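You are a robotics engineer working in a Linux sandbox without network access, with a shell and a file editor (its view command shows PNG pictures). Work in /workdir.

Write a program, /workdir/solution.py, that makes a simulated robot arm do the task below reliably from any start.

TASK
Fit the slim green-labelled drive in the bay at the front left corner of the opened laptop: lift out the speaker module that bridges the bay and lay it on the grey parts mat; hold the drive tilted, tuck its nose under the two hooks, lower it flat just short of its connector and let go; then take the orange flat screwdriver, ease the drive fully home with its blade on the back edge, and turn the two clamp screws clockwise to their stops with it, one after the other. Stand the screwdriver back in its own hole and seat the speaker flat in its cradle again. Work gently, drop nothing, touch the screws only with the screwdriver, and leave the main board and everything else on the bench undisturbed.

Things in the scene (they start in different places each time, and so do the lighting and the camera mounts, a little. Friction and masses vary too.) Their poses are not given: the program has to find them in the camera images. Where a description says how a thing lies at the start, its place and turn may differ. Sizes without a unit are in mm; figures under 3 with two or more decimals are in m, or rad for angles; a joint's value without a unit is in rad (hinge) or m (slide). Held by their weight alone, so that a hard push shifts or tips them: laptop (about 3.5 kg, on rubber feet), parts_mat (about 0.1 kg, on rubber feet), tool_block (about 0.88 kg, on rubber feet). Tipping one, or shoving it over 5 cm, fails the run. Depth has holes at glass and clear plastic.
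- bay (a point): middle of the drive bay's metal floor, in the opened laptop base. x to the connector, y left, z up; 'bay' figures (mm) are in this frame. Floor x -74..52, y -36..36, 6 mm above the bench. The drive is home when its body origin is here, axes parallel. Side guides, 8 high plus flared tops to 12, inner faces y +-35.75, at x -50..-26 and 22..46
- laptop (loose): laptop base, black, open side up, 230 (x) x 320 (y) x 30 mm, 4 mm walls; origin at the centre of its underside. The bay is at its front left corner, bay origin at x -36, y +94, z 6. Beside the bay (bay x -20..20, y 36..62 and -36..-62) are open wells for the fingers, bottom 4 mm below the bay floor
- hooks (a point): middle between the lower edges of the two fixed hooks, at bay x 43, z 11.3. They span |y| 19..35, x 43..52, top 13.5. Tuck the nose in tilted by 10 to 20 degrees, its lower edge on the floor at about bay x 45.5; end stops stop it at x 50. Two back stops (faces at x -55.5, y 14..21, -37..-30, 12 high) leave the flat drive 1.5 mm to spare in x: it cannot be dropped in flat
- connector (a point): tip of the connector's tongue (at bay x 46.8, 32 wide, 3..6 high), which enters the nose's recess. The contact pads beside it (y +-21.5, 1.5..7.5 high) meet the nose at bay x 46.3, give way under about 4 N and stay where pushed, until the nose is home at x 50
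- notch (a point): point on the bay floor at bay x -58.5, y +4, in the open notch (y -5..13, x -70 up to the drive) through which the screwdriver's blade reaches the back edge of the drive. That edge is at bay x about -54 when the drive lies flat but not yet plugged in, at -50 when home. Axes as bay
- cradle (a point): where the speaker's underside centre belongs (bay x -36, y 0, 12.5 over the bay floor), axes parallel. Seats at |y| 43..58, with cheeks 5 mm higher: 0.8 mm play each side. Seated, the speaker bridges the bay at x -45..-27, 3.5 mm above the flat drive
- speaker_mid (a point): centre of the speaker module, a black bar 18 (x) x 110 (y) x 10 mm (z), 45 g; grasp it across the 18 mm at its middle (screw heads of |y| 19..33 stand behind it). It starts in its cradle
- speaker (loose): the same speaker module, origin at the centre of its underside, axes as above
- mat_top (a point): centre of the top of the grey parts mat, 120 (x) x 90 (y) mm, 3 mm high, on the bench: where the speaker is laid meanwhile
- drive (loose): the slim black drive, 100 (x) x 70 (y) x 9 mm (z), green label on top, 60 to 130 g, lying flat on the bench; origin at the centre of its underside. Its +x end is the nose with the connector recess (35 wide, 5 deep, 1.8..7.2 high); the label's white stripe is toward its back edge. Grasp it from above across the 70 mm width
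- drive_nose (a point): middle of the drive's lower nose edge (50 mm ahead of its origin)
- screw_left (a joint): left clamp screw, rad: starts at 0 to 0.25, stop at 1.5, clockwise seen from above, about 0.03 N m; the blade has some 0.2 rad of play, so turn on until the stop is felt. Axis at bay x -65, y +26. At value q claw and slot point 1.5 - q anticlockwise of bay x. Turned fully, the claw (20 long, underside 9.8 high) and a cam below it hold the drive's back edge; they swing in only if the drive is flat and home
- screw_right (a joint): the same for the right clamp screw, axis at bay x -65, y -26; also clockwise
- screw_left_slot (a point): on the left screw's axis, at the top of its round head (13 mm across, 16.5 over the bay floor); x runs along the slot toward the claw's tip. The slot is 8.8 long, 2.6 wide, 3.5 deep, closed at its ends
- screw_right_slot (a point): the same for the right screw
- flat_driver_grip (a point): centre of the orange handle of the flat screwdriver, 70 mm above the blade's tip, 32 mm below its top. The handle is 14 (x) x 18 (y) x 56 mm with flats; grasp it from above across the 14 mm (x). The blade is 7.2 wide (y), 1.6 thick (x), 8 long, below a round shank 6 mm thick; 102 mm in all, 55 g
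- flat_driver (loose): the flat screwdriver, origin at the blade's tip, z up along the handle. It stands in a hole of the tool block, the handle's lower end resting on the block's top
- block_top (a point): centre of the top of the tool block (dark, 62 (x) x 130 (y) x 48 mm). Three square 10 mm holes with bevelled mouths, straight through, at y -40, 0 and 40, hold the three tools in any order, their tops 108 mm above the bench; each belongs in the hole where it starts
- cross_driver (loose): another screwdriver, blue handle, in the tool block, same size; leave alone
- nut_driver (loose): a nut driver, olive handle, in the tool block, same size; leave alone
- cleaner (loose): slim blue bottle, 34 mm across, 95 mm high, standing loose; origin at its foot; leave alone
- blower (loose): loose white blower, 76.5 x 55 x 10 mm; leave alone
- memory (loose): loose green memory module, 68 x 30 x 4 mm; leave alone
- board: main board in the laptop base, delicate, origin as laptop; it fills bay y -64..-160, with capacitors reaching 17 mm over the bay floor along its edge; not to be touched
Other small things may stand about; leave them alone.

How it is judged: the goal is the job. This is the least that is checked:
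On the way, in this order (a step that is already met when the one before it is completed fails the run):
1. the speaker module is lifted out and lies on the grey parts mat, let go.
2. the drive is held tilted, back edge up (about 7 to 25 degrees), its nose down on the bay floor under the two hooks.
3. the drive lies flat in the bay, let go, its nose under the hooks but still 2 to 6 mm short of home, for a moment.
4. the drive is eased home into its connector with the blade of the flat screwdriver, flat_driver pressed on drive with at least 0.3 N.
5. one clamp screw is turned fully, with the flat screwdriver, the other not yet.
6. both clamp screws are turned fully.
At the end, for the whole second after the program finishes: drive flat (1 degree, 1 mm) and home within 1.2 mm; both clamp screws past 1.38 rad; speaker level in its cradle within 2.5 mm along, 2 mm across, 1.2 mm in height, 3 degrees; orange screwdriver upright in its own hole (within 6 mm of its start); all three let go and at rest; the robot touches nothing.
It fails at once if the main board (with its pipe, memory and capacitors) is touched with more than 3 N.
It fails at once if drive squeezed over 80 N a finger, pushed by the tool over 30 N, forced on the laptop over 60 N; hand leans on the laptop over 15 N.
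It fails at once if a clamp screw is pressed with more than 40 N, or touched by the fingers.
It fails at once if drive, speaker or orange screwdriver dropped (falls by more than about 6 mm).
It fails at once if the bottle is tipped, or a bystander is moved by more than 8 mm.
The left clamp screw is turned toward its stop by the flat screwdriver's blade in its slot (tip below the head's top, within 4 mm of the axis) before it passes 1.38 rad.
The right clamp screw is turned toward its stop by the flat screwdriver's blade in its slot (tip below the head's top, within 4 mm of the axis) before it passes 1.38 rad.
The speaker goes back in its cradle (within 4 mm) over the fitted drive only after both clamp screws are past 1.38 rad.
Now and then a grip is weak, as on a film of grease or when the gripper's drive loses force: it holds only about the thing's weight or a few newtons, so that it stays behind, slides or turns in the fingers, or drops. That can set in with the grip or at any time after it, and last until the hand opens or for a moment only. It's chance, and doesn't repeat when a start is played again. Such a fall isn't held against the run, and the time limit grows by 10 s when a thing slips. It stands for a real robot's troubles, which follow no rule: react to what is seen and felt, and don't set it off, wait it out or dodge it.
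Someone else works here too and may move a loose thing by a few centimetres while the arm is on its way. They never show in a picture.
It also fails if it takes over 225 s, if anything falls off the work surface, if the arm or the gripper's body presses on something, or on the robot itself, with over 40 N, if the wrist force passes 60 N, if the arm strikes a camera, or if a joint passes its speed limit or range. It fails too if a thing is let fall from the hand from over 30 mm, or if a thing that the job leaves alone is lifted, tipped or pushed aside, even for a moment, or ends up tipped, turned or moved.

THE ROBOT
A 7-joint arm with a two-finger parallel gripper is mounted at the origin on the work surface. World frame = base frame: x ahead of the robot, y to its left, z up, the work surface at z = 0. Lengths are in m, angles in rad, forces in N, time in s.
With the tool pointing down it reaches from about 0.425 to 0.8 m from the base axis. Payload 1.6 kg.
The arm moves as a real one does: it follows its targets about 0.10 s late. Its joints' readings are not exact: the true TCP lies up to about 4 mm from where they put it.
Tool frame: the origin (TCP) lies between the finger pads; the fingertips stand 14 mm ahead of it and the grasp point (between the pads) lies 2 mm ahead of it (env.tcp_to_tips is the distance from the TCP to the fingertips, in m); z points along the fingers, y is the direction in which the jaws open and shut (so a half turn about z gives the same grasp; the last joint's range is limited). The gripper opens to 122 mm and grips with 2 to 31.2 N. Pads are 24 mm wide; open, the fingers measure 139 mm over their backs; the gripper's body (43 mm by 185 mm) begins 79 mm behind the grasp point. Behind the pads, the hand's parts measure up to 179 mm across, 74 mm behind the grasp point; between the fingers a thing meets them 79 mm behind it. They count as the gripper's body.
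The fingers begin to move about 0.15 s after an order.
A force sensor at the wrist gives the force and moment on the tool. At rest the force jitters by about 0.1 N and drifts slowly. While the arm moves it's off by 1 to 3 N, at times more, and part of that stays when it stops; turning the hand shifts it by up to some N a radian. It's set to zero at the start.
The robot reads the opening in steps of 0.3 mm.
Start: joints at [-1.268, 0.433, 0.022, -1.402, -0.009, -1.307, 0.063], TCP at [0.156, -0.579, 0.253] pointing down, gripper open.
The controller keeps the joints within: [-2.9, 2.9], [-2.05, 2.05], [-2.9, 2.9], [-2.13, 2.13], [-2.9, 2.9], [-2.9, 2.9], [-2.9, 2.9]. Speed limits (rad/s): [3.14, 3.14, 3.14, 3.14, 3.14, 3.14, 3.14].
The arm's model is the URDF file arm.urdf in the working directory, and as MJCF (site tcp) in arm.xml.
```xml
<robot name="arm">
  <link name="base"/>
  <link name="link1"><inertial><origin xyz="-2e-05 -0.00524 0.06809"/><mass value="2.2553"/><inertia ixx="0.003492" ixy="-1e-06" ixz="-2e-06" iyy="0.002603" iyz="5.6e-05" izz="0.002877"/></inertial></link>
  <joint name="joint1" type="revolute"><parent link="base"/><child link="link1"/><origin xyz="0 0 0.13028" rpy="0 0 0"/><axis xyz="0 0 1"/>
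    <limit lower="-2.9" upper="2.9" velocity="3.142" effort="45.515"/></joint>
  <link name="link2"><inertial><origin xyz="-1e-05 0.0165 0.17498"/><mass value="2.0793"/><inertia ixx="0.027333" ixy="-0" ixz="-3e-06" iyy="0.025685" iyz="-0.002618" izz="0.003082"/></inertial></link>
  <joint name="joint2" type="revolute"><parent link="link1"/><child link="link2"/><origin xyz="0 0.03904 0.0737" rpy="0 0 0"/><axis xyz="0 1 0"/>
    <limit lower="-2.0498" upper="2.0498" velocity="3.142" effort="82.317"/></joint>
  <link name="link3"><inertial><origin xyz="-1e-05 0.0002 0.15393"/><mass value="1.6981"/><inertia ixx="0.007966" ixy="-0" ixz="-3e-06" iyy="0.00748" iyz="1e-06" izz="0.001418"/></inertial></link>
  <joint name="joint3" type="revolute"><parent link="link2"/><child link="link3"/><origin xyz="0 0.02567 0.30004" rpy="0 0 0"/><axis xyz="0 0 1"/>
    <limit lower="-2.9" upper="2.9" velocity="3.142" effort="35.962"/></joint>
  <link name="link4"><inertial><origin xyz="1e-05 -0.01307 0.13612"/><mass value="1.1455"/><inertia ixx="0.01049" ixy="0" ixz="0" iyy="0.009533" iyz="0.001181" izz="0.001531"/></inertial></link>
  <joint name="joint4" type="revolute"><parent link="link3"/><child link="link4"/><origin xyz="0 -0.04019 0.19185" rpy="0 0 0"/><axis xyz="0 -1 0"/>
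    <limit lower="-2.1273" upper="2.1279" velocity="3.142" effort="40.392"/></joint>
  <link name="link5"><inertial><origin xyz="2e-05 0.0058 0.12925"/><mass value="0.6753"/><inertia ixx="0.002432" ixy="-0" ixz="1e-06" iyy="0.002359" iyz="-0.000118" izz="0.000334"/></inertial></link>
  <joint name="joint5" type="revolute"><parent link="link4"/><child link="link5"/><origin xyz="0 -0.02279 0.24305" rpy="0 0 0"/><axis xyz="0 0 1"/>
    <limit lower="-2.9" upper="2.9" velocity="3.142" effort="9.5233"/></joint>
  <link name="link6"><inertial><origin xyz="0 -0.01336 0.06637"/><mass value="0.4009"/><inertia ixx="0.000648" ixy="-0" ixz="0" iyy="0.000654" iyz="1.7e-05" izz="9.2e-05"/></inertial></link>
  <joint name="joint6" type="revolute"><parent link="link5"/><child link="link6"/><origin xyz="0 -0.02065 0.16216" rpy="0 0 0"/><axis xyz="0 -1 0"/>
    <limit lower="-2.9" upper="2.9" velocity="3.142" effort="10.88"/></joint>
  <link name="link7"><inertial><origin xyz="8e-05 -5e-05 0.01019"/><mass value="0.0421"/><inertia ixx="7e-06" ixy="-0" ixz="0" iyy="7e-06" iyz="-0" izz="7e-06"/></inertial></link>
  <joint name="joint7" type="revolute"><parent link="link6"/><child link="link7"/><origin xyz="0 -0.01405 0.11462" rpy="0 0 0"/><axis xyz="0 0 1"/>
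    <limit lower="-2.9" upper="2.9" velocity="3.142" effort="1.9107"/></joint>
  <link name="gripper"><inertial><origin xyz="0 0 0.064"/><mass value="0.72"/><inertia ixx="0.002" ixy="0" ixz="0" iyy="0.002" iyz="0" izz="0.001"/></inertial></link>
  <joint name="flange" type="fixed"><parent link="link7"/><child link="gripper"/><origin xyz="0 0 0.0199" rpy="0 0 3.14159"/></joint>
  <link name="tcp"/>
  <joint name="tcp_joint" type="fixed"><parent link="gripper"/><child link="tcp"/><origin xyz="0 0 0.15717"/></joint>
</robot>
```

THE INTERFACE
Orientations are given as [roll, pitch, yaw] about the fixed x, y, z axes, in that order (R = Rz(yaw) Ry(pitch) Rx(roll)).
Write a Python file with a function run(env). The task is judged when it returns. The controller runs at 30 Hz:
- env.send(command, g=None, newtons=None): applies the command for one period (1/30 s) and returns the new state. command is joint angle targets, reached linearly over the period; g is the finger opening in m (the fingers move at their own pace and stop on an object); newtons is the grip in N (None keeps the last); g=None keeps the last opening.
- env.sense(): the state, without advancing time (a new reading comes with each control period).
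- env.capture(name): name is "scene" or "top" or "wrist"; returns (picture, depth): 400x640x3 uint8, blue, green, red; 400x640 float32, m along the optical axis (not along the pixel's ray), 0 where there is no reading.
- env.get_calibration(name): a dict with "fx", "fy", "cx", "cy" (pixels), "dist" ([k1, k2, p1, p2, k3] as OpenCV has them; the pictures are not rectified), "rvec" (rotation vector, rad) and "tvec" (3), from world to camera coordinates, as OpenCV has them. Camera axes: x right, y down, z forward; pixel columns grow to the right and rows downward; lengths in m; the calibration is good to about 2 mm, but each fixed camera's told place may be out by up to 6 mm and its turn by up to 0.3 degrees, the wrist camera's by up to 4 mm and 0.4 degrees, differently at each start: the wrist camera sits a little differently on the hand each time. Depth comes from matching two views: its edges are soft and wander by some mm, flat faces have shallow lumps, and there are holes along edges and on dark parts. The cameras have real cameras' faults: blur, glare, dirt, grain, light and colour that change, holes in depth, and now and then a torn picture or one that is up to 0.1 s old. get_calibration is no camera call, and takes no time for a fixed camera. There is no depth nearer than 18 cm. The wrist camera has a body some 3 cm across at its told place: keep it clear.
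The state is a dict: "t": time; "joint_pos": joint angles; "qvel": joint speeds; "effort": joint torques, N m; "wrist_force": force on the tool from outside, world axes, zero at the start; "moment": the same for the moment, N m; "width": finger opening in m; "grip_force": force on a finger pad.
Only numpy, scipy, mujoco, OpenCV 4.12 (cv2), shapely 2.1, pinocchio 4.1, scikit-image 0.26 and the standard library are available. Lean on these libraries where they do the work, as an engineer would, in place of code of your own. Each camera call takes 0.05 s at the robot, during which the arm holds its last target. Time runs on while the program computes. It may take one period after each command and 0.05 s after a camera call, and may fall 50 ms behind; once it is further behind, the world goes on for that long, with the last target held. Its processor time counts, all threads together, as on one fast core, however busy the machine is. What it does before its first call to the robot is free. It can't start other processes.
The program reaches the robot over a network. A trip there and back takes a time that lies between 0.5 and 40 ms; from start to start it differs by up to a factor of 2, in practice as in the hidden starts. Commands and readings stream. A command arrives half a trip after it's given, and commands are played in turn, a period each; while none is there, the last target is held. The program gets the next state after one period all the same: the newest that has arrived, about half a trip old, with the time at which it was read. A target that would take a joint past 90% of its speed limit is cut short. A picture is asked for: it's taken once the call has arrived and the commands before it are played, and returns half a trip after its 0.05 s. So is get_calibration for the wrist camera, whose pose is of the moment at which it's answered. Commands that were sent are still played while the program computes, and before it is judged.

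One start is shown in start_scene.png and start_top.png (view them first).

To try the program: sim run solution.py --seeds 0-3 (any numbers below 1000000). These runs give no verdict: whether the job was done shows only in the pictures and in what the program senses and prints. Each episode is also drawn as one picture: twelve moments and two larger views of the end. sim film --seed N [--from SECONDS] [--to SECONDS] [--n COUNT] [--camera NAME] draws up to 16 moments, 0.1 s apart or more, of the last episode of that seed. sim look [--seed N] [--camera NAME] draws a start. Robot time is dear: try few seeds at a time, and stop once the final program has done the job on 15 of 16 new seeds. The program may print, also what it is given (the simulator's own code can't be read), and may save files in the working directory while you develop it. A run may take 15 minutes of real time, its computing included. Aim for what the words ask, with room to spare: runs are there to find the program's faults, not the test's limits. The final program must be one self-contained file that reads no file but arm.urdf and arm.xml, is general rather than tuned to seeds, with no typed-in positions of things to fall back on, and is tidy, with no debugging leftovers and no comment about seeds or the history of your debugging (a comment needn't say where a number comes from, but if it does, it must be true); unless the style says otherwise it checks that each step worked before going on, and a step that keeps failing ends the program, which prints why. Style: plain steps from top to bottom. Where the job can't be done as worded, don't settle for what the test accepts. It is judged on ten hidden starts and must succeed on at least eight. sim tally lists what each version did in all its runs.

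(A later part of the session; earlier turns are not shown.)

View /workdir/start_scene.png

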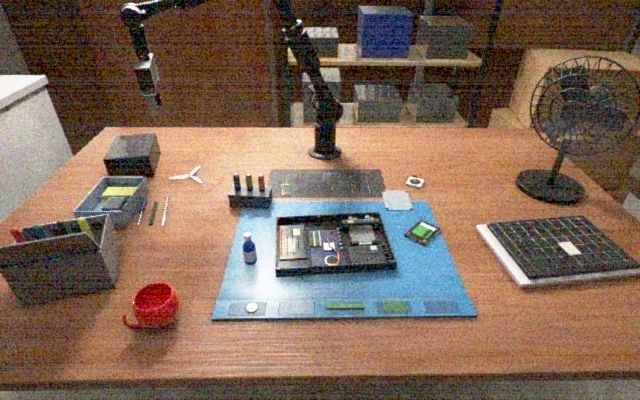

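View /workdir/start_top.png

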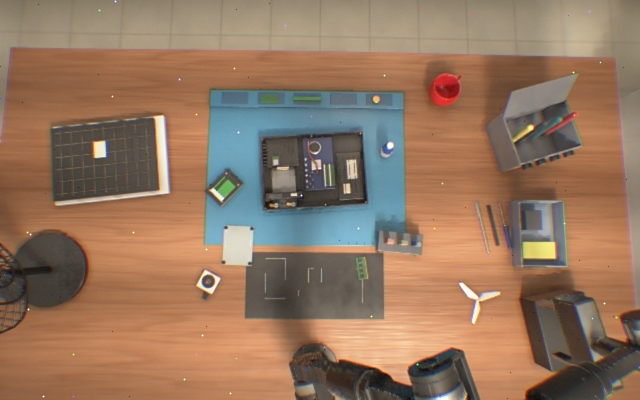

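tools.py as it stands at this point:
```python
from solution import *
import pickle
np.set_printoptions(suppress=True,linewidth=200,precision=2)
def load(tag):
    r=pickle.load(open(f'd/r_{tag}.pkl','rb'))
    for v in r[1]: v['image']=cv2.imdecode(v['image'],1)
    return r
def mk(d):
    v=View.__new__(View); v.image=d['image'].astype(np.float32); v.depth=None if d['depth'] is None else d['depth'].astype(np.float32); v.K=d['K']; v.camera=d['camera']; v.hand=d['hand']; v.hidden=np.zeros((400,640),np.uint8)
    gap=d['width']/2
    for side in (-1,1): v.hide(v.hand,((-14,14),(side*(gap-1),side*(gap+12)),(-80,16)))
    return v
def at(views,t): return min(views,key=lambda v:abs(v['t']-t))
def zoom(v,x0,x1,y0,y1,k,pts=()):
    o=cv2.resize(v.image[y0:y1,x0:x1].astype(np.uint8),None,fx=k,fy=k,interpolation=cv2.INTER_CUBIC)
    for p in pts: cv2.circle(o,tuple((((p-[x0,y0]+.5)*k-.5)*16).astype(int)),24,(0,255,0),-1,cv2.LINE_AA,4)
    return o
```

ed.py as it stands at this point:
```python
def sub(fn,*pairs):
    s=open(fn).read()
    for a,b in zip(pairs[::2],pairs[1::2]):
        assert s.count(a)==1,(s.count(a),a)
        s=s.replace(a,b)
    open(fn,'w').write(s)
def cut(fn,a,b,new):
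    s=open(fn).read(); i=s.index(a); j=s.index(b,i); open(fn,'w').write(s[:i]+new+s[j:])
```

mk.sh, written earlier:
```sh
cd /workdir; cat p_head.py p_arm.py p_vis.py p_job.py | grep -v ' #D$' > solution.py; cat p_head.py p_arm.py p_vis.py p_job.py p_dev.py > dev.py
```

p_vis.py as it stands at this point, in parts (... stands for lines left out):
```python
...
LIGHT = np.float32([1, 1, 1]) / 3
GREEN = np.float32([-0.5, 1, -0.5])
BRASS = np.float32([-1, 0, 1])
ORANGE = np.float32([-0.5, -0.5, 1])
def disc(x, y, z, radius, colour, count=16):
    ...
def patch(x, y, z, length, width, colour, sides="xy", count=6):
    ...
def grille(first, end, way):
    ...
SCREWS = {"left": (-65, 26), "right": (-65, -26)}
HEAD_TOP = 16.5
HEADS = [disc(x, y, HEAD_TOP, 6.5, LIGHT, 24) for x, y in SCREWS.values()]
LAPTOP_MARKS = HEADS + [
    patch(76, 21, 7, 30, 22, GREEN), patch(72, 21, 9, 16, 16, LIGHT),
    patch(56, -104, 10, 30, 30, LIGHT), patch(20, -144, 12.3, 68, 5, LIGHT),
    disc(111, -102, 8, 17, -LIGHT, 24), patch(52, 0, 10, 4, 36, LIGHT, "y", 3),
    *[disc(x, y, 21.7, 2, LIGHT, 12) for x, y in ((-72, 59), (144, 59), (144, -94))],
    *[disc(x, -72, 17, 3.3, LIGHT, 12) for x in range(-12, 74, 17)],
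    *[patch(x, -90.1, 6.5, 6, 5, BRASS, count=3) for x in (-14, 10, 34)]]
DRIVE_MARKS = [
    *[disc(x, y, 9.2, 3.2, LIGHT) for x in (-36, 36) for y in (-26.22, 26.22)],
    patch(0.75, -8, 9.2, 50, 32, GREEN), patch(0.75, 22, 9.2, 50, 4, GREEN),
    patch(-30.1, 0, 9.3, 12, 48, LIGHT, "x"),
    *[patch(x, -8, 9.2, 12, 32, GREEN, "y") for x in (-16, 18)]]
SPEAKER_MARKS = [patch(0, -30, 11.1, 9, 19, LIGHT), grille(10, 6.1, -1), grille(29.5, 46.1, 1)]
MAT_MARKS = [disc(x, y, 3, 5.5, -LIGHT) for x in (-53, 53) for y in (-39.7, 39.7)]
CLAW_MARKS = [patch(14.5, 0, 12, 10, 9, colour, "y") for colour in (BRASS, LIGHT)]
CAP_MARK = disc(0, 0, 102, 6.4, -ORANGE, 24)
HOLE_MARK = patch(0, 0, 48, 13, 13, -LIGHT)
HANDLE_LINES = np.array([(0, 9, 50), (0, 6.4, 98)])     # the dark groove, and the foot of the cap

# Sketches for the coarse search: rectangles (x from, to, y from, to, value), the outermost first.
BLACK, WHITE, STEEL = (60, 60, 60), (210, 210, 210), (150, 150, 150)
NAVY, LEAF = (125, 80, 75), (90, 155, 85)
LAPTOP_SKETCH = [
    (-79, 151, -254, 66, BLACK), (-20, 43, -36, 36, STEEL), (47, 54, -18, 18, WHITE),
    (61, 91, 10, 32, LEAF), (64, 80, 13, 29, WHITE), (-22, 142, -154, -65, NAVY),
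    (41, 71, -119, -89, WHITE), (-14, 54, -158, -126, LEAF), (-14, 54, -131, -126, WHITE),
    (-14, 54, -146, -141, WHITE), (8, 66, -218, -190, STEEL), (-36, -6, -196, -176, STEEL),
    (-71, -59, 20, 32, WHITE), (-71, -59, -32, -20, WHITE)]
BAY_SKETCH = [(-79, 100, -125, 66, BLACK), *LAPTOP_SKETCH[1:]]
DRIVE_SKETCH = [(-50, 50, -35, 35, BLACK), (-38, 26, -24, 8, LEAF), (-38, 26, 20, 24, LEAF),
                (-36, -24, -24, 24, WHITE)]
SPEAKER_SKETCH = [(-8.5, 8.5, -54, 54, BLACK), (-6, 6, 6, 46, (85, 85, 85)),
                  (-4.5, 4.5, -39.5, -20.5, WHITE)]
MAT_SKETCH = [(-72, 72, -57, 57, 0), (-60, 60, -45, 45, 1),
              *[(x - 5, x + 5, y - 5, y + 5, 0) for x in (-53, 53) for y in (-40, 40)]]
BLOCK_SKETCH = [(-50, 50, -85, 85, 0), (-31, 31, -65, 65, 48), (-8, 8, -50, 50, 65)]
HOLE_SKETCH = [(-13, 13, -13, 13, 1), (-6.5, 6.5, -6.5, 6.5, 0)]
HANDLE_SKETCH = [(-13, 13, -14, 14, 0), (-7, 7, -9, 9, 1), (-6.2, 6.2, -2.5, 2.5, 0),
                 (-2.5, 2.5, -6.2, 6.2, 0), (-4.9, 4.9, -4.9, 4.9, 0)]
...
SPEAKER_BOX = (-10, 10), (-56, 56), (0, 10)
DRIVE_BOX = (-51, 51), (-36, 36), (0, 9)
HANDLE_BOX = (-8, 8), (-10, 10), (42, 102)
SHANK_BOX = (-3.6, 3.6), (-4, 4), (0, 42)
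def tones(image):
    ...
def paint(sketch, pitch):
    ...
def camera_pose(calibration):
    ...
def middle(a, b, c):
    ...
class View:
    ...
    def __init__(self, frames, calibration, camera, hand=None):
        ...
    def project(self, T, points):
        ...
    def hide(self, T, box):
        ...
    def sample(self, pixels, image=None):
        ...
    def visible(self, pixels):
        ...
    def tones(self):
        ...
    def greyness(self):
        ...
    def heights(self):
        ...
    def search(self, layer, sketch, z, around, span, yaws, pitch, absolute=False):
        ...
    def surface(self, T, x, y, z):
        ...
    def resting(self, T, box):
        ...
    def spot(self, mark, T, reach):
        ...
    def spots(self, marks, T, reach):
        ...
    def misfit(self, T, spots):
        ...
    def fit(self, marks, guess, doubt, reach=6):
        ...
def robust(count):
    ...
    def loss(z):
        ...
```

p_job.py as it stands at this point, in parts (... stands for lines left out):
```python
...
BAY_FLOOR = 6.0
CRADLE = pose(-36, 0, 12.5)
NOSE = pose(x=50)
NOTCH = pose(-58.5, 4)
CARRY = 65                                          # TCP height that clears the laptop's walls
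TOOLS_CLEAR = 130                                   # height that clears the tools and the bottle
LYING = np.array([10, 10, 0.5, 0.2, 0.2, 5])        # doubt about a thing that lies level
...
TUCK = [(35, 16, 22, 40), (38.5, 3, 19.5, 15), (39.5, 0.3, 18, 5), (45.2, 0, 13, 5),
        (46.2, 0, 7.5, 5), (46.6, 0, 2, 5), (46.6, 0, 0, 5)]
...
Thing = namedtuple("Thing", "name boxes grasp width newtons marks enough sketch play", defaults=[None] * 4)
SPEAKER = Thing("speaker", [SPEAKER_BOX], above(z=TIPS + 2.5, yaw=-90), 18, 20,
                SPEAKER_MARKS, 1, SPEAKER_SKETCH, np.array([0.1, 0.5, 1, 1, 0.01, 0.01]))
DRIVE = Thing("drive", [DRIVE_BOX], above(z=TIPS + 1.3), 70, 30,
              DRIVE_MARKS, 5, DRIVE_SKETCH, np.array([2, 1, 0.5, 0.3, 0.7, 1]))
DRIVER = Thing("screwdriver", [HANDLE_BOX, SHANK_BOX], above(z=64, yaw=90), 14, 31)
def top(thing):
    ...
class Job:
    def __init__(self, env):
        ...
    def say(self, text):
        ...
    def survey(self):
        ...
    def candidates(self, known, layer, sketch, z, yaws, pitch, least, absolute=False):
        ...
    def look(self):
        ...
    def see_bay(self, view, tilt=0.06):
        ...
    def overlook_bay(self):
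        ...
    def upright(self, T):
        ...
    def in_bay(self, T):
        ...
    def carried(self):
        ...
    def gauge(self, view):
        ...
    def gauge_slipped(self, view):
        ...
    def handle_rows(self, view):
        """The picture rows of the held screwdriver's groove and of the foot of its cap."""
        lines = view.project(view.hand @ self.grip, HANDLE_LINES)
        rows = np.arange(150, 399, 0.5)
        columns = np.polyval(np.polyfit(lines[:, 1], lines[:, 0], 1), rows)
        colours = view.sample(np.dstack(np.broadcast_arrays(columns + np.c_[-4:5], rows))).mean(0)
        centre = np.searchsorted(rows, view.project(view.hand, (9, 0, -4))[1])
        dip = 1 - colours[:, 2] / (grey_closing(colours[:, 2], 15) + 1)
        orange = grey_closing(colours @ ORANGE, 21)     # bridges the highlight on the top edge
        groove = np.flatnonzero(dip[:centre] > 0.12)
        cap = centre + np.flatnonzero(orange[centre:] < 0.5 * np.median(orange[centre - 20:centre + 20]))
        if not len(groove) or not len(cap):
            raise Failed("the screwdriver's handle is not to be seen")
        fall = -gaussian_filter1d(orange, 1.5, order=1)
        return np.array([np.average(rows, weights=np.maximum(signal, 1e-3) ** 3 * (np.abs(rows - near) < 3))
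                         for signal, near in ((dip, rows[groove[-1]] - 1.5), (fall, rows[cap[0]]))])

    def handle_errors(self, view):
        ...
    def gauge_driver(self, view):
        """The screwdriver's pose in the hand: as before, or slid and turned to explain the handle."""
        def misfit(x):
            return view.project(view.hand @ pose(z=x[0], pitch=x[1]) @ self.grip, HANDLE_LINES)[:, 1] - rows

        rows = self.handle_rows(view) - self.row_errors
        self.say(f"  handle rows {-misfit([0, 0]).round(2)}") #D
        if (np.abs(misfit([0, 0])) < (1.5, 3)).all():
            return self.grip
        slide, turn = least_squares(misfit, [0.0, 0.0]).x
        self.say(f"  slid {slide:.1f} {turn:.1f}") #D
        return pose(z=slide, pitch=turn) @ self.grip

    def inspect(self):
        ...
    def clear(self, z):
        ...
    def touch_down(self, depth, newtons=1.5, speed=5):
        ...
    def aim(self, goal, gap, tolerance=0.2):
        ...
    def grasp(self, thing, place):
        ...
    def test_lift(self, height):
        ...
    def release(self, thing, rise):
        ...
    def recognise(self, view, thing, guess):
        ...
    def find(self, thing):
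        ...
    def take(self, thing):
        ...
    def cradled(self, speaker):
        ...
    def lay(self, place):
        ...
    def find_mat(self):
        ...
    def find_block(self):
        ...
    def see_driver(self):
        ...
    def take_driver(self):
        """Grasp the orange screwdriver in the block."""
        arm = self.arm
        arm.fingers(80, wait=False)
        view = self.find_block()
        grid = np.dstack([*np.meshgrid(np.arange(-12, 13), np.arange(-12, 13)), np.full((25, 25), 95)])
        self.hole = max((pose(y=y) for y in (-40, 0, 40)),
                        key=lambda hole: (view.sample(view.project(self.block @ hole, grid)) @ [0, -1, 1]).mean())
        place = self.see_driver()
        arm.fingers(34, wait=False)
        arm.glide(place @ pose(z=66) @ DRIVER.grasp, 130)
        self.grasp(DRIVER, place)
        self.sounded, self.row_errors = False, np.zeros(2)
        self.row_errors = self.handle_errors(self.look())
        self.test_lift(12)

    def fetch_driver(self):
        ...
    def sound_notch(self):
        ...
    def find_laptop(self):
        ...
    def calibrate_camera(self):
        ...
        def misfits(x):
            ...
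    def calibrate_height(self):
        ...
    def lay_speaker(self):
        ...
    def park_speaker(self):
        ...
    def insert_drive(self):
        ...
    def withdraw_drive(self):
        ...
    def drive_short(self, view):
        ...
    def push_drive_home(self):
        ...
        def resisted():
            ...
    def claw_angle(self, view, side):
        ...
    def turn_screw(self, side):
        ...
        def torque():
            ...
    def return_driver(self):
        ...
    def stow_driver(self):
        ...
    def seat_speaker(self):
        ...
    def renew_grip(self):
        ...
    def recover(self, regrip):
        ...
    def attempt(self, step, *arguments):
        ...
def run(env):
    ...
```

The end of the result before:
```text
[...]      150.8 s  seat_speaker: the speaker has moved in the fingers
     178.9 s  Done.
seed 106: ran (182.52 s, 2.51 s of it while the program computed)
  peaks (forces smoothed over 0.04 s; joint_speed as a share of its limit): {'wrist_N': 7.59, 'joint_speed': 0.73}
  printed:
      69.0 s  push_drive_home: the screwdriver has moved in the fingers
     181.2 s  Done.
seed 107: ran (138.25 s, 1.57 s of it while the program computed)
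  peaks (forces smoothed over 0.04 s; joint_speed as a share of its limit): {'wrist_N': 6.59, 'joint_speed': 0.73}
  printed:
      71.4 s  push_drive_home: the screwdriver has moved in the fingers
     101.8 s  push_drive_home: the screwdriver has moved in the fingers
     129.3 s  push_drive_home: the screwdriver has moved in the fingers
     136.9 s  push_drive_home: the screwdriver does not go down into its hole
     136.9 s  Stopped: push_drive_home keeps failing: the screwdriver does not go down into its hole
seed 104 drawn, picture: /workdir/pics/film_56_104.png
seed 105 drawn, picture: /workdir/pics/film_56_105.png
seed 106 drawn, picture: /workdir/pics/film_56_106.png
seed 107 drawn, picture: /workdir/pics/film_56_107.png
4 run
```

```bash
cd /workdir; sim film --seed 107 --from 60 --to 137 --n 16 --camera wrist; sim run dev.py --seeds 103,105,107 > o.txt; grep -E "^seed.*(ran|stop)|peaks|TAG|Done|Stopped|_[a-z]+: |Trace|slid|handle|speaker|grasp|stood|hole" o.txt | cut -c1-150
```

```text
picture: /workdir/pics/part_1_107.png
seed 103: ran (164.12 s, 2.73 s of it while the program computed)
  peaks (forces smoothed over 0.04 s; joint_speed as a share of its limit): {'wrist_N': 8.07, 'joint_speed': 0.74}; upsets: ['parts_mat was moved 18 m
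    TAG 0.4751
      15.7 s  speaker [ 0.35  0.16 -0.   -0.    0.    0.  ] 3
      18.4 s  grasp speaker 17.8 11.2 F [ 0.36  0.38 -0.09  0.01 -0.01 -0.01]
      18.6 s    speaker in hand [-0.18 -0.31  0.39 -0.82 -0.   -0.  ] 3 [ 0.04  0.18 -0.37  0.    0.81  0.  ]
      19.7 s    speaker in hand [ 0.04 -0.51 -3.22 -0.59  0.    0.  ] 3 [0.42 0.14 2.85 0.   1.4  0.  ]
      22.7 s  park_speaker: the speaker has moved in the fingers
      23.9 s  speaker [ 0.44  0.33 -0.   -0.    0.    0.  ] 3
      26.7 s  grasp speaker 17.8 20.0 F [ 0.    0.51  0.28  0.03  0.   -0.02]
      26.9 s    speaker in hand [-0.19 -0.39  0.38 -0.68 -0.   -0.  ] 3 [ 0.52  0.19 -0.39  0.    0.69  0.  ]
      27.9 s    speaker in hand [-0.04 -0.02  0.03 -0.04 -0.   -0.  ] 3 [ 0.53  0.23 -0.42  0.    0.74  0.  ]
      30.9 s    speaker in hand [ 0.06  0.46 -0.9   0.15  0.    0.  ] 3 [0.12 0.17 0.49 0.   0.59 0.  ]
      33.5 s    speaker in hand [-0.03  0.27 -0.42  0.41 -0.   -0.  ] 3 [-0.03  0.2   0.91  0.    0.18  0.  ]
      38.1 s  speaker on mat [ 0.96  0.12 -0.06  0.03 -0.   -0.79] 3
      44.4 s  grasp drive 69.8 30.0 F [ 0.17  0.05 -0.24  0.01 -0.    0.  ]
      48.7 s  insert_drive: the drive has moved in the fingers
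      54.0 s  grasp drive 69.8 30.0 F [ 0.17 -0.25 -0.11 -0.01 -0.01  0.01]
      81.8 s  grasp screwdriver 14.0 31.0 F [ 0.38 -0.43 -0.39 -0.03 -0.03  0.01]
      83.5 s    handle rows [-0.14 -0.11]
      85.4 s    handle rows [ 0.   -0.94]
      89.0 s    handle rows [-0.01 -0.98]
      91.0 s    handle rows [ 0.05 -1.09]
      92.0 s    handle rows [ 0.02 -1.05]
     101.7 s    handle rows [0.08 0.05]
     103.1 s    handle rows [0.09 0.02]
     104.2 s    handle rows [0.11 0.21]
     105.3 s    handle rows [0.13 0.25]
     114.2 s    handle rows [0.33 0.57]
     116.7 s    handle rows [0.14 0.18]
     117.5 s    handle rows [0.24 0.29]
     118.7 s    handle rows [0.14 0.25]
     127.4 s    handle rows [0.26 0.53]
     131.2 s    handle rows [-0.01  0.65]
     134.3 s    handle rows [0.05 0.53]
     134.3 s  hole [  -1.5   -0.1   -0.     0.3    0.4 -180. ] 0.78 1
     139.7 s  stood [-0.02 -0.31  6.25 -0.04 -0.02  0.05] F [ 0.3 -0.1  3.9  0.  -0.   0. ]
     147.3 s  find speaker 0.92 3 [600.17 340.61   3.38   0.18  -0.3   80.03] 4.2 0.2
     148.6 s  speaker [599.37 339.65   2.29   0.02  -0.44  81.51] 3
     151.5 s  grasp speaker 17.8 19.9 F [ 0.46  0.39 -0.07  0.03 -0.02  0.02]
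     151.7 s    speaker in hand [-0.25  0.1   0.04  0.14 -0.   -0.  ] 3 [ 0.05  0.25 -0.04  0.   -0.15  0.  ]
     152.7 s    speaker in hand [-0.15  0.17 -0.37  0.22 -0.   -0.  ] 3 [-0.06  0.4   0.33  0.   -0.37  0.  ]
     156.3 s    speaker in hand [-0.09 -0.4   0.73 -0.23 -0.   -0.  ] 3 [ 0.28  0.49 -0.39  0.   -0.14  0.  ]
     157.3 s    speaker in hand [-0.02 -0.08  0.15 -0.03 -0.   -0.  ] 3 [ 0.35  0.51 -0.54  0.   -0.11  0.  ]
     158.5 s    speaker in hand [ 0.01 -0.08  0.13 -0.1   0.   -0.  ] 3 [ 0.4   0.5  -0.67  0.   -0.    0.  ]
     162.6 s  speaker in cradle [ 0.85 -0.62  0.19 -0.76  0.   -0.  ] 3
     162.6 s  Done.
seed 105: ran (147.11 s, 2.78 s of it while the program computed)
  peaks (forces smoothed over 0.04 s; joint_speed as a share of its limit): {'wrist_N': 7.53, 'joint_speed': 0.74}; upsets: ['parts_mat was moved 29 m
    TAG 0.4971
      16.4 s  speaker [ 0.06 -0.17 -0.   -0.    0.    0.  ] 3
      19.2 s  grasp speaker 17.8 20.0 F [-0.14  0.24  0.09  0.01 -0.   -0.  ]
      19.4 s    speaker in hand [-0.   -0.34  0.06 -0.64 -0.    0.  ] 3 [ 0.57  0.   -0.09  0.    0.66 -0.  ]
      20.5 s    speaker in hand [ 0.01 -0.12  0.18 -0.16  0.    0.  ] 3 [ 0.64 -0.01 -0.27 -0.    0.82 -0.  ]
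      23.9 s    speaker in hand [ 0.03 -0.23  0.45 -0.4   0.    0.  ] 3 [ 0.75 -0.04 -0.73 -0.    1.22 -0.  ]
      26.3 s    speaker in hand [ 0.03 -0.02  0.13  0.18  0.    0.  ] 3 [ 0.82 -0.06 -0.86 -0.    1.03 -0.  ]
      30.3 s  speaker on mat [-0.5  -0.02 -0.67 -0.1  -0.    1.83] 3
      37.9 s  grasp drive 69.8 30.0 F [ 0.43 -0.08  0.16  0.03  0.02  0.01]
      66.5 s  grasp screwdriver 14.0 31.0 F [ 0.23  0.37 -0.13 -0.01 -0.    0.01]
      68.3 s    handle rows [-0.    0.01]
      70.2 s    handle rows [-0.04 -0.43]
      72.6 s    handle rows [-0.11 -0.79]
      74.8 s    handle rows [-0.07 -0.82]
      75.8 s    handle rows [-0.11 -0.81]
      76.5 s    handle rows [-0.1  -0.83]
      85.5 s    handle rows [-0.01  0.01]
      87.2 s    handle rows [-0.    0.18]
      88.4 s    handle rows [-0.01  0.21]
      89.4 s    handle rows [-0.01  0.13]
      98.2 s    handle rows [0.31 0.22]
     100.6 s    handle rows [0.03 0.17]
     101.5 s    handle rows [0.09 0.25]
     102.5 s    handle rows [0.04 0.25]
     111.2 s    handle rows [0.17 0.43]
     115.3 s    handle rows [0.03 0.37]
     118.4 s    handle rows [0.09 0.28]
     118.4 s  hole [  -0.1    0.9    0.     0.7    0.3 -180. ] 0.74 1
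     123.6 s  stood [-0.22 -0.17  6.69 -0.06  0.04  0.04] F [-0.3 -0.1  3.5  0.  -0.  -0. ]
     130.6 s  find speaker 0.96 3 [674.43 278.2    3.66   0.4   -0.38  90.13] 3.3 0.2
     131.9 s  speaker [674.23 277.77   3.17   0.33  -0.46  90.36] 3
     134.7 s  grasp speaker 17.8 20.0 F [ 0.21  0.    0.21 -0.    0.01  0.01]
     134.9 s    speaker in hand [ 0.02  0.06 -0.12 -0.06  0.    0.  ] 2 [-0.14 -0.02  0.13 -0.    0.05 -0.  ]
     136.0 s    speaker in hand [ 0.01  0.01 -0.    0.06  0.    0.  ] 3 [-0.13 -0.03  0.13 -0.   -0.01 -0.  ]
     139.2 s    speaker in hand [-0.02 -0.02 -0.15 -0.15 -0.   -0.  ] 3 [-0.15 -0.01  0.28 -0.    0.14 -0.  ]
     140.3 s    speaker in hand [-0.02  0.05 -0.11  0.11 -0.   -0.  ] 3 [-0.17  0.01  0.39  0.    0.03 -0.  ]
     141.4 s    speaker in hand [-0.    0.01 -0.    0.05 -0.    0.  ] 3 [-0.17  0.01  0.39  0.   -0.02 -0.  ]
     145.6 s  speaker in cradle [ 0.21  0.24 -0.83  0.06  0.    0.  ] 3
     145.6 s  Done.
seed 107: ran (163.28 s, 2.25 s of it while the program computed)
  peaks (forces smoothed over 0.04 s; joint_speed as a share of its limit): {'wrist_N': 6.73, 'joint_speed': 0.73}
    TAG 0.4815
      15.5 s  speaker [ 0.36  0.29  0.   -0.    0.    0.  ] 3
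      18.3 s  grasp speaker 17.8 20.0 F [ 0.11  0.2  -0.05 -0.02 -0.01 -0.01]
      18.5 s    speaker in hand [-0.   -0.27  0.24 -0.15 -0.   -0.  ] 3 [ 0.01  0.   -0.22  0.    0.15  0.  ]
      19.5 s    speaker in hand [ 0.01 -0.11  0.14 -0.16  0.    0.  ] 3 [ 0.07 -0.01 -0.36 -0.    0.31 -0.  ]
      22.3 s    speaker in hand [ 0.13  0.33 -0.32 -0.17  0.    0.  ] 3 [-0.31 -0.14 -0.04 -0.    0.48 -0.  ]
      24.3 s    speaker in hand [ 0.05 -0.05  0.05  0.    0.    0.  ] 3 [-0.26 -0.19 -0.09 -0.    0.48 -0.  ]
      28.4 s  speaker on mat [ 0.17  0.04 -0.41 -0.13 -0.    0.34] 3
      35.9 s  grasp drive 69.8 30.0 F [ 0.21  0.21 -0.15 -0.01  0.   -0.01]
      64.9 s  grasp screwdriver 14.0 31.0 F [ 0.34  0.15  0.3   0.01  0.02 -0.02]
      66.7 s    handle rows [ 0.2  -1.29]
      68.5 s    handle rows [ 0.46 -1.54]
      71.4 s    handle rows [0.36 4.05]
      71.4 s    slid -1.0 1.3
      71.4 s  push_drive_home: the screwdriver has moved in the fingers
      75.3 s    handle rows [ 0.03 -1.41]
      78.7 s    handle rows [ 0.14 -5.28]
      78.7 s    slid 0.7 -2.2
      78.7 s  hole [  -0.4   -0.9   -0.     0.9    0.4 -180. ] 0.91 1
      83.9 s  stood [-0.17 -0.21  6.23 -0.05  0.04  0.04] F [-1.2  1.   4.7  0.2  0.2  0. ]
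      94.9 s  grasp screwdriver 14.0 31.0 F [-0.05  0.3   0.14  0.01  0.01  0.  ]
      96.7 s    handle rows [ 0.25 -0.52]
      98.5 s    handle rows [ 0.41 -1.42]
     101.4 s    handle rows [0.28 4.24]
     101.4 s    slid -1.0 1.5
     101.4 s  push_drive_home: the screwdriver has moved in the fingers
     105.3 s    handle rows [ 0.03 -1.22]
     108.7 s    handle rows [ 0.12 -5.57]
     108.7 s    slid 0.8 -2.3
     108.7 s  hole [  -1.1   -1.7   -0.     0.9    0.4 -180. ] 0.92 1
     113.8 s  stood [-0.09 -0.21  6.13 -0.07  0.04 -0.01] F [-0.6  1.3  4.2  0.3  0.1 -0. ]
     124.8 s  grasp screwdriver 14.0 31.0 F [ 0.1   0.   -0.4  -0.01 -0.01  0.  ]
     126.6 s    handle rows [ 0.13 -0.5 ]
     128.4 s    handle rows [ 0.32 -1.34]
     131.3 s    handle rows [0.19 5.26]
     131.3 s    slid -1.0 2.0
     131.3 s  push_drive_home: the screwdriver has moved in the fingers
     135.2 s    handle rows [-0.02 -2.  ]
     138.6 s    handle rows [ 0.19 -7.48]
     138.6 s    slid 1.0 -3.2
     138.6 s  hole [   0.    -0.4   -0.     0.9    0.4 -180. ] 0.93 1
     143.8 s  stood [-0.19 -0.18  6.01 -0.07  0.04  0.02] F [-0.6  0.8  4.1  0.2  0.1 -0. ]
     155.0 s  grasp screwdriver 14.0 31.0 F [-0.35 -0.25  0.07 -0.01 -0.    0.01]
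     156.8 s    handle rows [ 0.28 -1.07]
     158.7 s    handle rows [ 0.43 -1.27]
     161.8 s    handle rows [0.28 4.46]
     161.8 s    slid -1.0 1.6
     161.8 s  push_drive_home: the screwdriver has moved in the fingers
     161.8 s  Stopped: push_drive_home keeps failing: the screwdriver has moved in the fingers
```

```bash
cd /workdir; cat > a14.py <<'E'
from tools import *; import sys,glob
log,V,fin=load(sys.argv[1]); D=[d for d in V if d['held']=='screwdriver'][:6]; g=D[0]['grip']; ims=[];P=[]
for d in D:
    v=mk(d); lines=v.project(v.hand@g,HANDLE_LINES); rows=np.arange(150,399,.5); p=np.full((280,300,3),255,np.uint8)
    columns = np.polyval(np.polyfit(lines[:, 1], lines[:, 0], 1), rows)
    colours = v.sample(np.dstack(np.broadcast_arrays(columns + np.c_[-4:5], rows))).mean(0)
    for s,c in((colours[:,2],(0,0,255)),(colours[:,1],(0,180,0)),(colours[:,0],(255,0,0)),(colours@ORANGE+20,(0,0,0))):
        cv2.polylines(p,[np.c_[(rows-lines[1,1])*5+150,279-s].astype(np.int32)],0,c)
    cv2.line(p,(150,0),(150,280),(255,150,0)); P.append(p); ims.append(zoom(v,305,365,230,370,5))
cv2.imwrite('pics/m.png',np.vstack([np.hstack(ims),np.hstack(P)]))
E
python3 a14.py 0.4815
```

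View /workdir/pics/m.png

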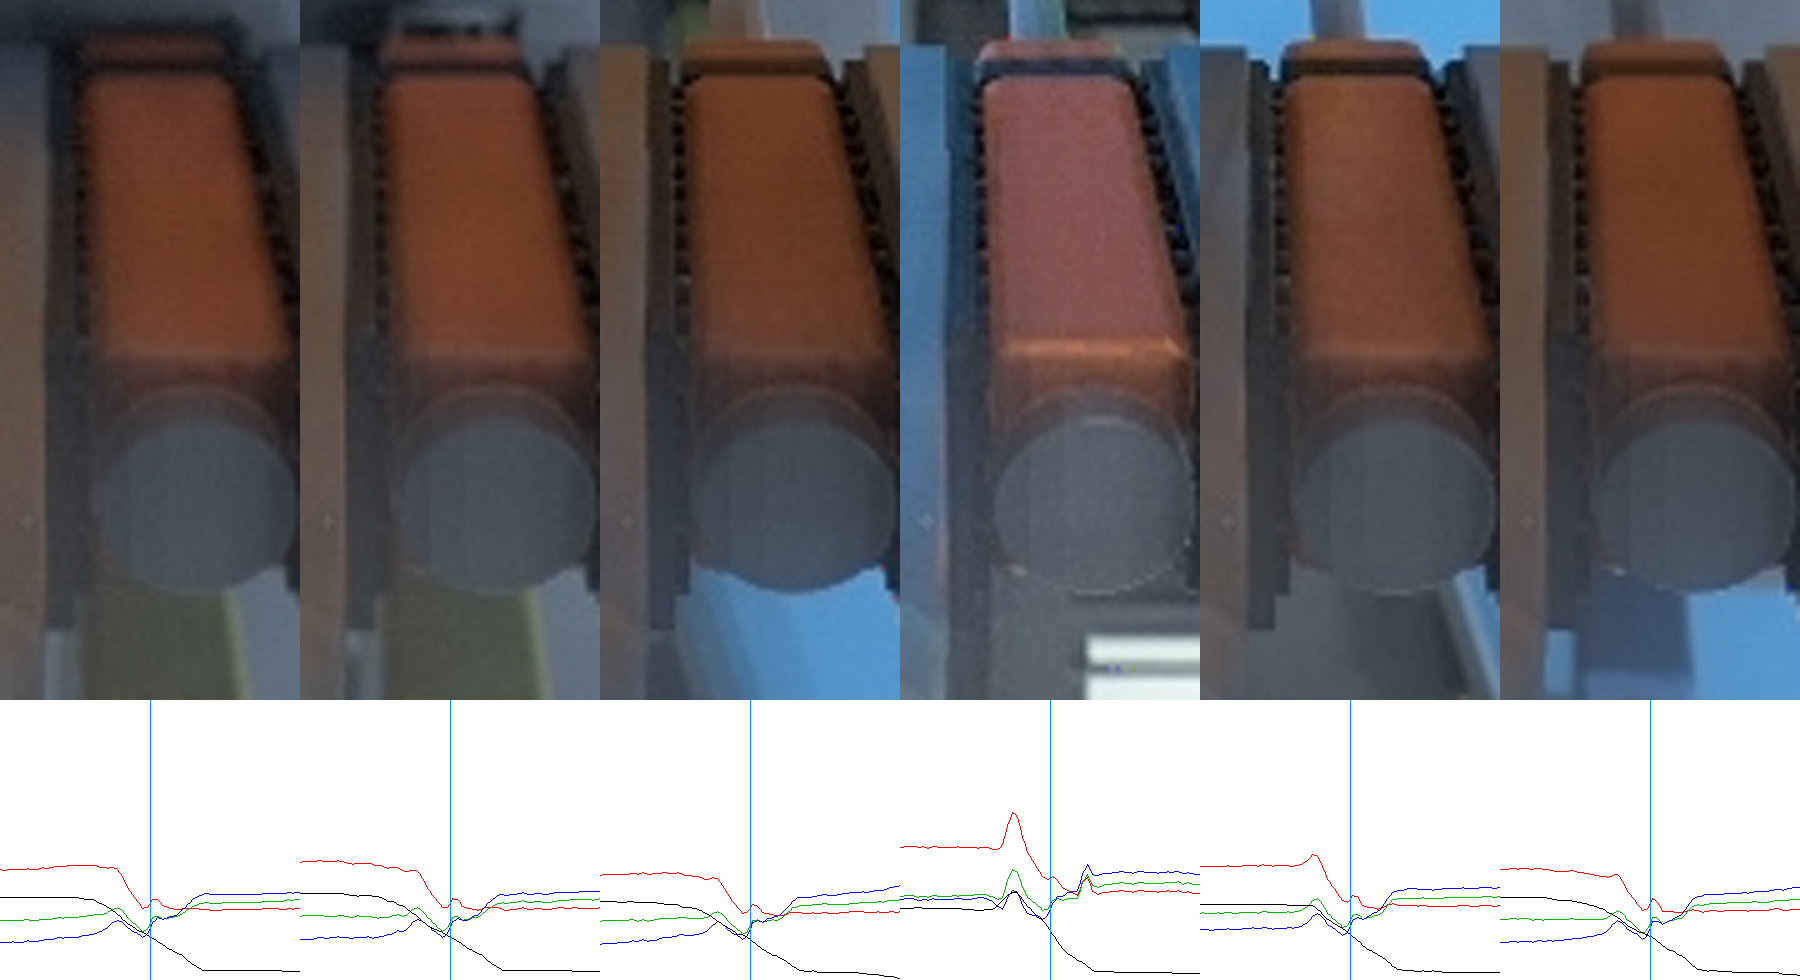

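```bash
cd /workdir; cat > a15.py <<'E'
from tools import *; import sys,glob
L=np.array([(0,9,50),(0,6.4,98),(0,6.4,102)])
for f in sorted(glob.glob('d/r_*.pkl')):
    tag=f[4:-4]; log,V,fin=load(tag); D=[d for d in V if d['held']=='screwdriver']; o=[]; last=-99
    for d in D:
        if d['t']-last>10.5: g=d['grip']
        last=d['t']
        v=mk(d); lines=v.project(v.hand@g,L); rows=np.arange(150,399,.5)
        columns = np.polyval(np.polyfit(lines[:, 1], lines[:, 0], 1), rows)
        colours = v.sample(np.dstack(np.broadcast_arrays(columns + np.c_[-4:5], rows))).mean(0)
        centre = np.searchsorted(rows, v.project(v.hand, (9, 0, -4))[1])
        orange = grey_closing(colours @ ORANGE, 21); face=np.median(orange[centre - 20:centre + 20])
        cap = centre + np.flatnonzero(orange[centre:] < 0.5 * face)[0]
        fall = -gaussian_filter1d(orange, 1.5, order=1)
        r0=np.average(rows, weights=np.maximum(fall, 1e-3) ** 3 * (np.abs(rows - rows[cap]) < 3))
        og=gaussian_filter1d(colours@ORANGE,1.5)
        lev=np.median(og[cap+30:cap+50]); r=[r0-lines[1,1]]
        for k in (.06,.12):
            r.append(rows[cap+np.argmax(og[cap:]<lev+k*(face-lev))]-lines[2,1])
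        # knee: farthest below the chord
        seg=og[cap-6:cap+50]; ch=np.linspace(seg[0],seg[-1],len(seg)); r.append(rows[cap-6+np.argmax(ch-seg)]-lines[2,1])
        seg=og[cap:cap+60]; s=(face-lev)/200; r.append(rows[cap+np.argmin(seg+s*np.arange(len(seg)))]-lines[2,1])
        o.append(r)
    o=np.array(o); print(tag,len(o),'maxdev',np.abs(o-o[0]).max(0).round(1),'ptp',np.ptp(o,axis=0).round(1),'med',np.median(o,0).round(1))
E
python3 a15.py
```

```text
0.4751 18 maxdev [1.2 2.  3.  5.  1. ] ptp [1.2 2.  3.  5.  1. ] med [ 0.6  1.1 -0.4  1.6  2.6]
0.4781 21 maxdev [0.8 1.5 2.5 5.  0.5] ptp [0.8 1.5 2.5 5.  0.5] med [ 1.   1.4 -0.1  1.9  3.4]
0.4783 36 maxdev [5.  5.5 6.  7.5 5. ] ptp [6.7 7.1 7.1 9.1 8.1] med [ 0.9  0.3 -1.2 -0.3  2.8]
0.4815 22 maxdev [4.4 1.3 1.3 2.3 1.6] ptp [7.2 1.4 1.9 2.3 1.6] med [-4.   2.1  0.9  2.8  3.8]
0.4824 18 maxdev [0.3 3.5 3.5 4.5 3.5] ptp [0.5 3.5 4.  5.  3.5] med [-1.4 -4.  -5.5 -5.  -0.5]
0.4880 18 maxdev [1.9 3.5 4.5 4.5 2.5] ptp [3.  5.5 6.5 8.5 4. ] med [ 0.8  1.3 -0.2  0.8  3.5]
0.4916 19 maxdev [1.3 2.  2.  3.5 2. ] ptp [1.9 3.  3.  3.5 4. ] med [ 0.3 -2.3 -3.3 -2.3 -0.3]
0.4967 18 maxdev [0.7 1.5 2.5 4.5 2. ] ptp [1.2 2.  3.5 5.5 2. ] med [2.1 2.2 0.7 2.7 3.9]
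0.4971 19 maxdev [0.8 3.5 2.5 2.  4.5] ptp [0.9 4.  3.  3.5 4.5] med [ 1.5 -2.  -3.  -1.5  1. ]
0.4974 17 maxdev [0.8 3.  4.  4.5 1.5] ptp [1.1 3.5 4.5 5.5 2. ] med [1.3 1.6 0.1 1.1 3.1]
0.4980 19 maxdev [1.2 1.5 2.5 3.  2. ] ptp [1.5 3.  3.  3.5 2.5] med [ 2.3 -0.3 -1.3  0.2  2.2]
0.4994 20 maxdev [0.3 3.  3.5 4.5 2. ] ptp [0.4 4.  4.  5.  2.5] med [1.2 1.6 0.6 2.1 3.4]
0.5021 20 maxdev [0.5 2.5 4.  5.5 2. ] ptp [1.  3.  4.5 5.5 2.5] med [ 0.9 -0.6 -3.1 -3.1  2.4]
0.5028 18 maxdev [0.8 3.5 3.5 3.  3. ] ptp [1.3 3.5 4.  3.5 4. ] med [ 1.5  0.3 -1.7  1.3  2.3]
0.5033 19 maxdev [0.3 4.5 4.5 5.  3.5] ptp [0.6 5.5 4.5 5.5 5.5] med [-0.1 -3.5 -4.5 -4.  -2. ]
0.5047 18 maxdev [1.1 1.  0.5 0.5 1.5] ptp [1.4 1.5 1.  1.  2. ] med [ 1.9  0.7 -0.8  0.7  2.7]
0.5051 19 maxdev [0.3 3.5 2.5 3.  3. ] ptp [0.6 4.  3.5 4.  4.5] med [ 2.8 -1.1 -1.6  0.4  0.9]
0.5067 18 maxdev [0.8 1.  2.  5.  3. ] ptp [0.9 2.  3.5 5.5 3. ] med [2.4 1.6 0.6 2.1 4.1]
0.5098 19 maxdev [1.1 1.5 1.5 2.  2.5] ptp [1.7 2.5 2.5 3.  2.5] med [ 0.3 -3.  -4.  -2.5 -1. ]
```

```bash
cd /workdir; python3 - <<'E'
from ed import *
sub('p_vis.py','HANDLE_LINES = np.array([(0, 9, 50), (0, 6.4, 98)])     # the dark groove, and the foot of the cap','HANDLE_LINES = np.array([(0, 9, 50), (0, 6.4, 98), (0, 6.4, 102)])      # dark groove, cap\'s foot, cap\'s rim')
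sub('p_job.py','''groove and of the foot of its cap."""''','''groove and of the foot and the rim of its cap."""''',
'''        cap = centre + np.flatnonzero(orange[centre:] < 0.5 * np.median(orange[centre - 20:centre + 20]))
''','''        face = np.median(orange[centre - 20:centre + 20])
        cap = centre + np.flatnonzero(orange[centre:] < face / 2)
''',
'''        return np.array([np.average(rows, weights=np.maximum(signal, 1e-3) ** 3 * (np.abs(rows - near) < 3))
                         for signal, near in ((dip, rows[groove[-1]] - 1.5), (fall, rows[cap[0]]))])
''','''        edges = [np.average(rows, weights=np.maximum(signal, 1e-3) ** 3 * (np.abs(rows - near) < 3))
                 for signal, near in ((dip, rows[groove[-1]] - 1.5), (fall, rows[cap[0]]))]
        rim = cap[0] + np.argmin((orange + face * rows / 100)[cap[0]:cap[0] + 60])      # where the fall ends
        return np.array([*edges, rows[rim]])
''',
'''        if (np.abs(misfit([0, 0])) < (1.5, 3)).all():
            return self.grip
        slide, turn = least_squares(misfit, [0.0, 0.0]).x
''','''        groove, foot, rim = np.abs(misfit([0, 0]))
        if groove < 1.8 and min(foot, rim) < 3:     # light can shift one edge of the cap; a slip shifts both
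            return self.grip
        slide, turn = least_squares(misfit, [0.0, 0.0]).x
''','False, np.zeros(2)','False, np.zeros(3)')
E
sh mk.sh; cat > a16.py <<'E'
from tools import *; import sys,glob
for f in sorted(glob.glob('d/r_*.pkl')):
    tag=f[4:-4]; log,V,fin=load(tag); o=[]; j=Job.__new__(Job); ref=None; W=[]
    for d in V:
        if d['held']!='screwdriver': ref=None; continue
        v=mk(d)
        if ref is None: j.grip=d['grip']; ref=j.handle_errors(v)
        e=np.abs(j.handle_errors(v)-ref); o.append([e[0],e[1],e[2],min(e[1:])])
    print(tag,len(o),np.max(o,0).round(1))
E
python3 a16.py
```

```text
0.4751 18 [0.3 1.2 0.  0. ]
0.4781 21 [0.7 0.8 1.  0.5]
0.4783 36 [1.4 5.  5.  5. ]
0.4815 22 [0.5 5.1 1.  1. ]
0.4824 18 [0.3 0.3 3.  0.3]
0.4880 18 [0.4 1.9 2.5 1.9]
0.4916 19 [0.6 1.3 1.5 1.3]
0.4967 18 [1.1 0.7 2.5 0.7]
0.4971 19 [0.2 0.8 5.  0.8]
0.4974 17 [0.3 0.8 2.  0.8]
0.4980 19 [0.6 1.2 2.  1. ]
0.4994 20 [0.7 0.3 2.  0.3]
0.5021 20 [0.2 0.5 2.5 0.5]
0.5028 18 [0.2 0.8 3.  0.8]
0.5033 19 [0.4 0.3 3.5 0.3]
0.5047 18 [0.6 1.1 2.  0.5]
0.5051 19 [0.7 0.3 3.5 0.3]
0.5067 18 [0.4 0.8 3.5 0.8]
0.5098 19 [1.  1.1 1.5 1. ]
```

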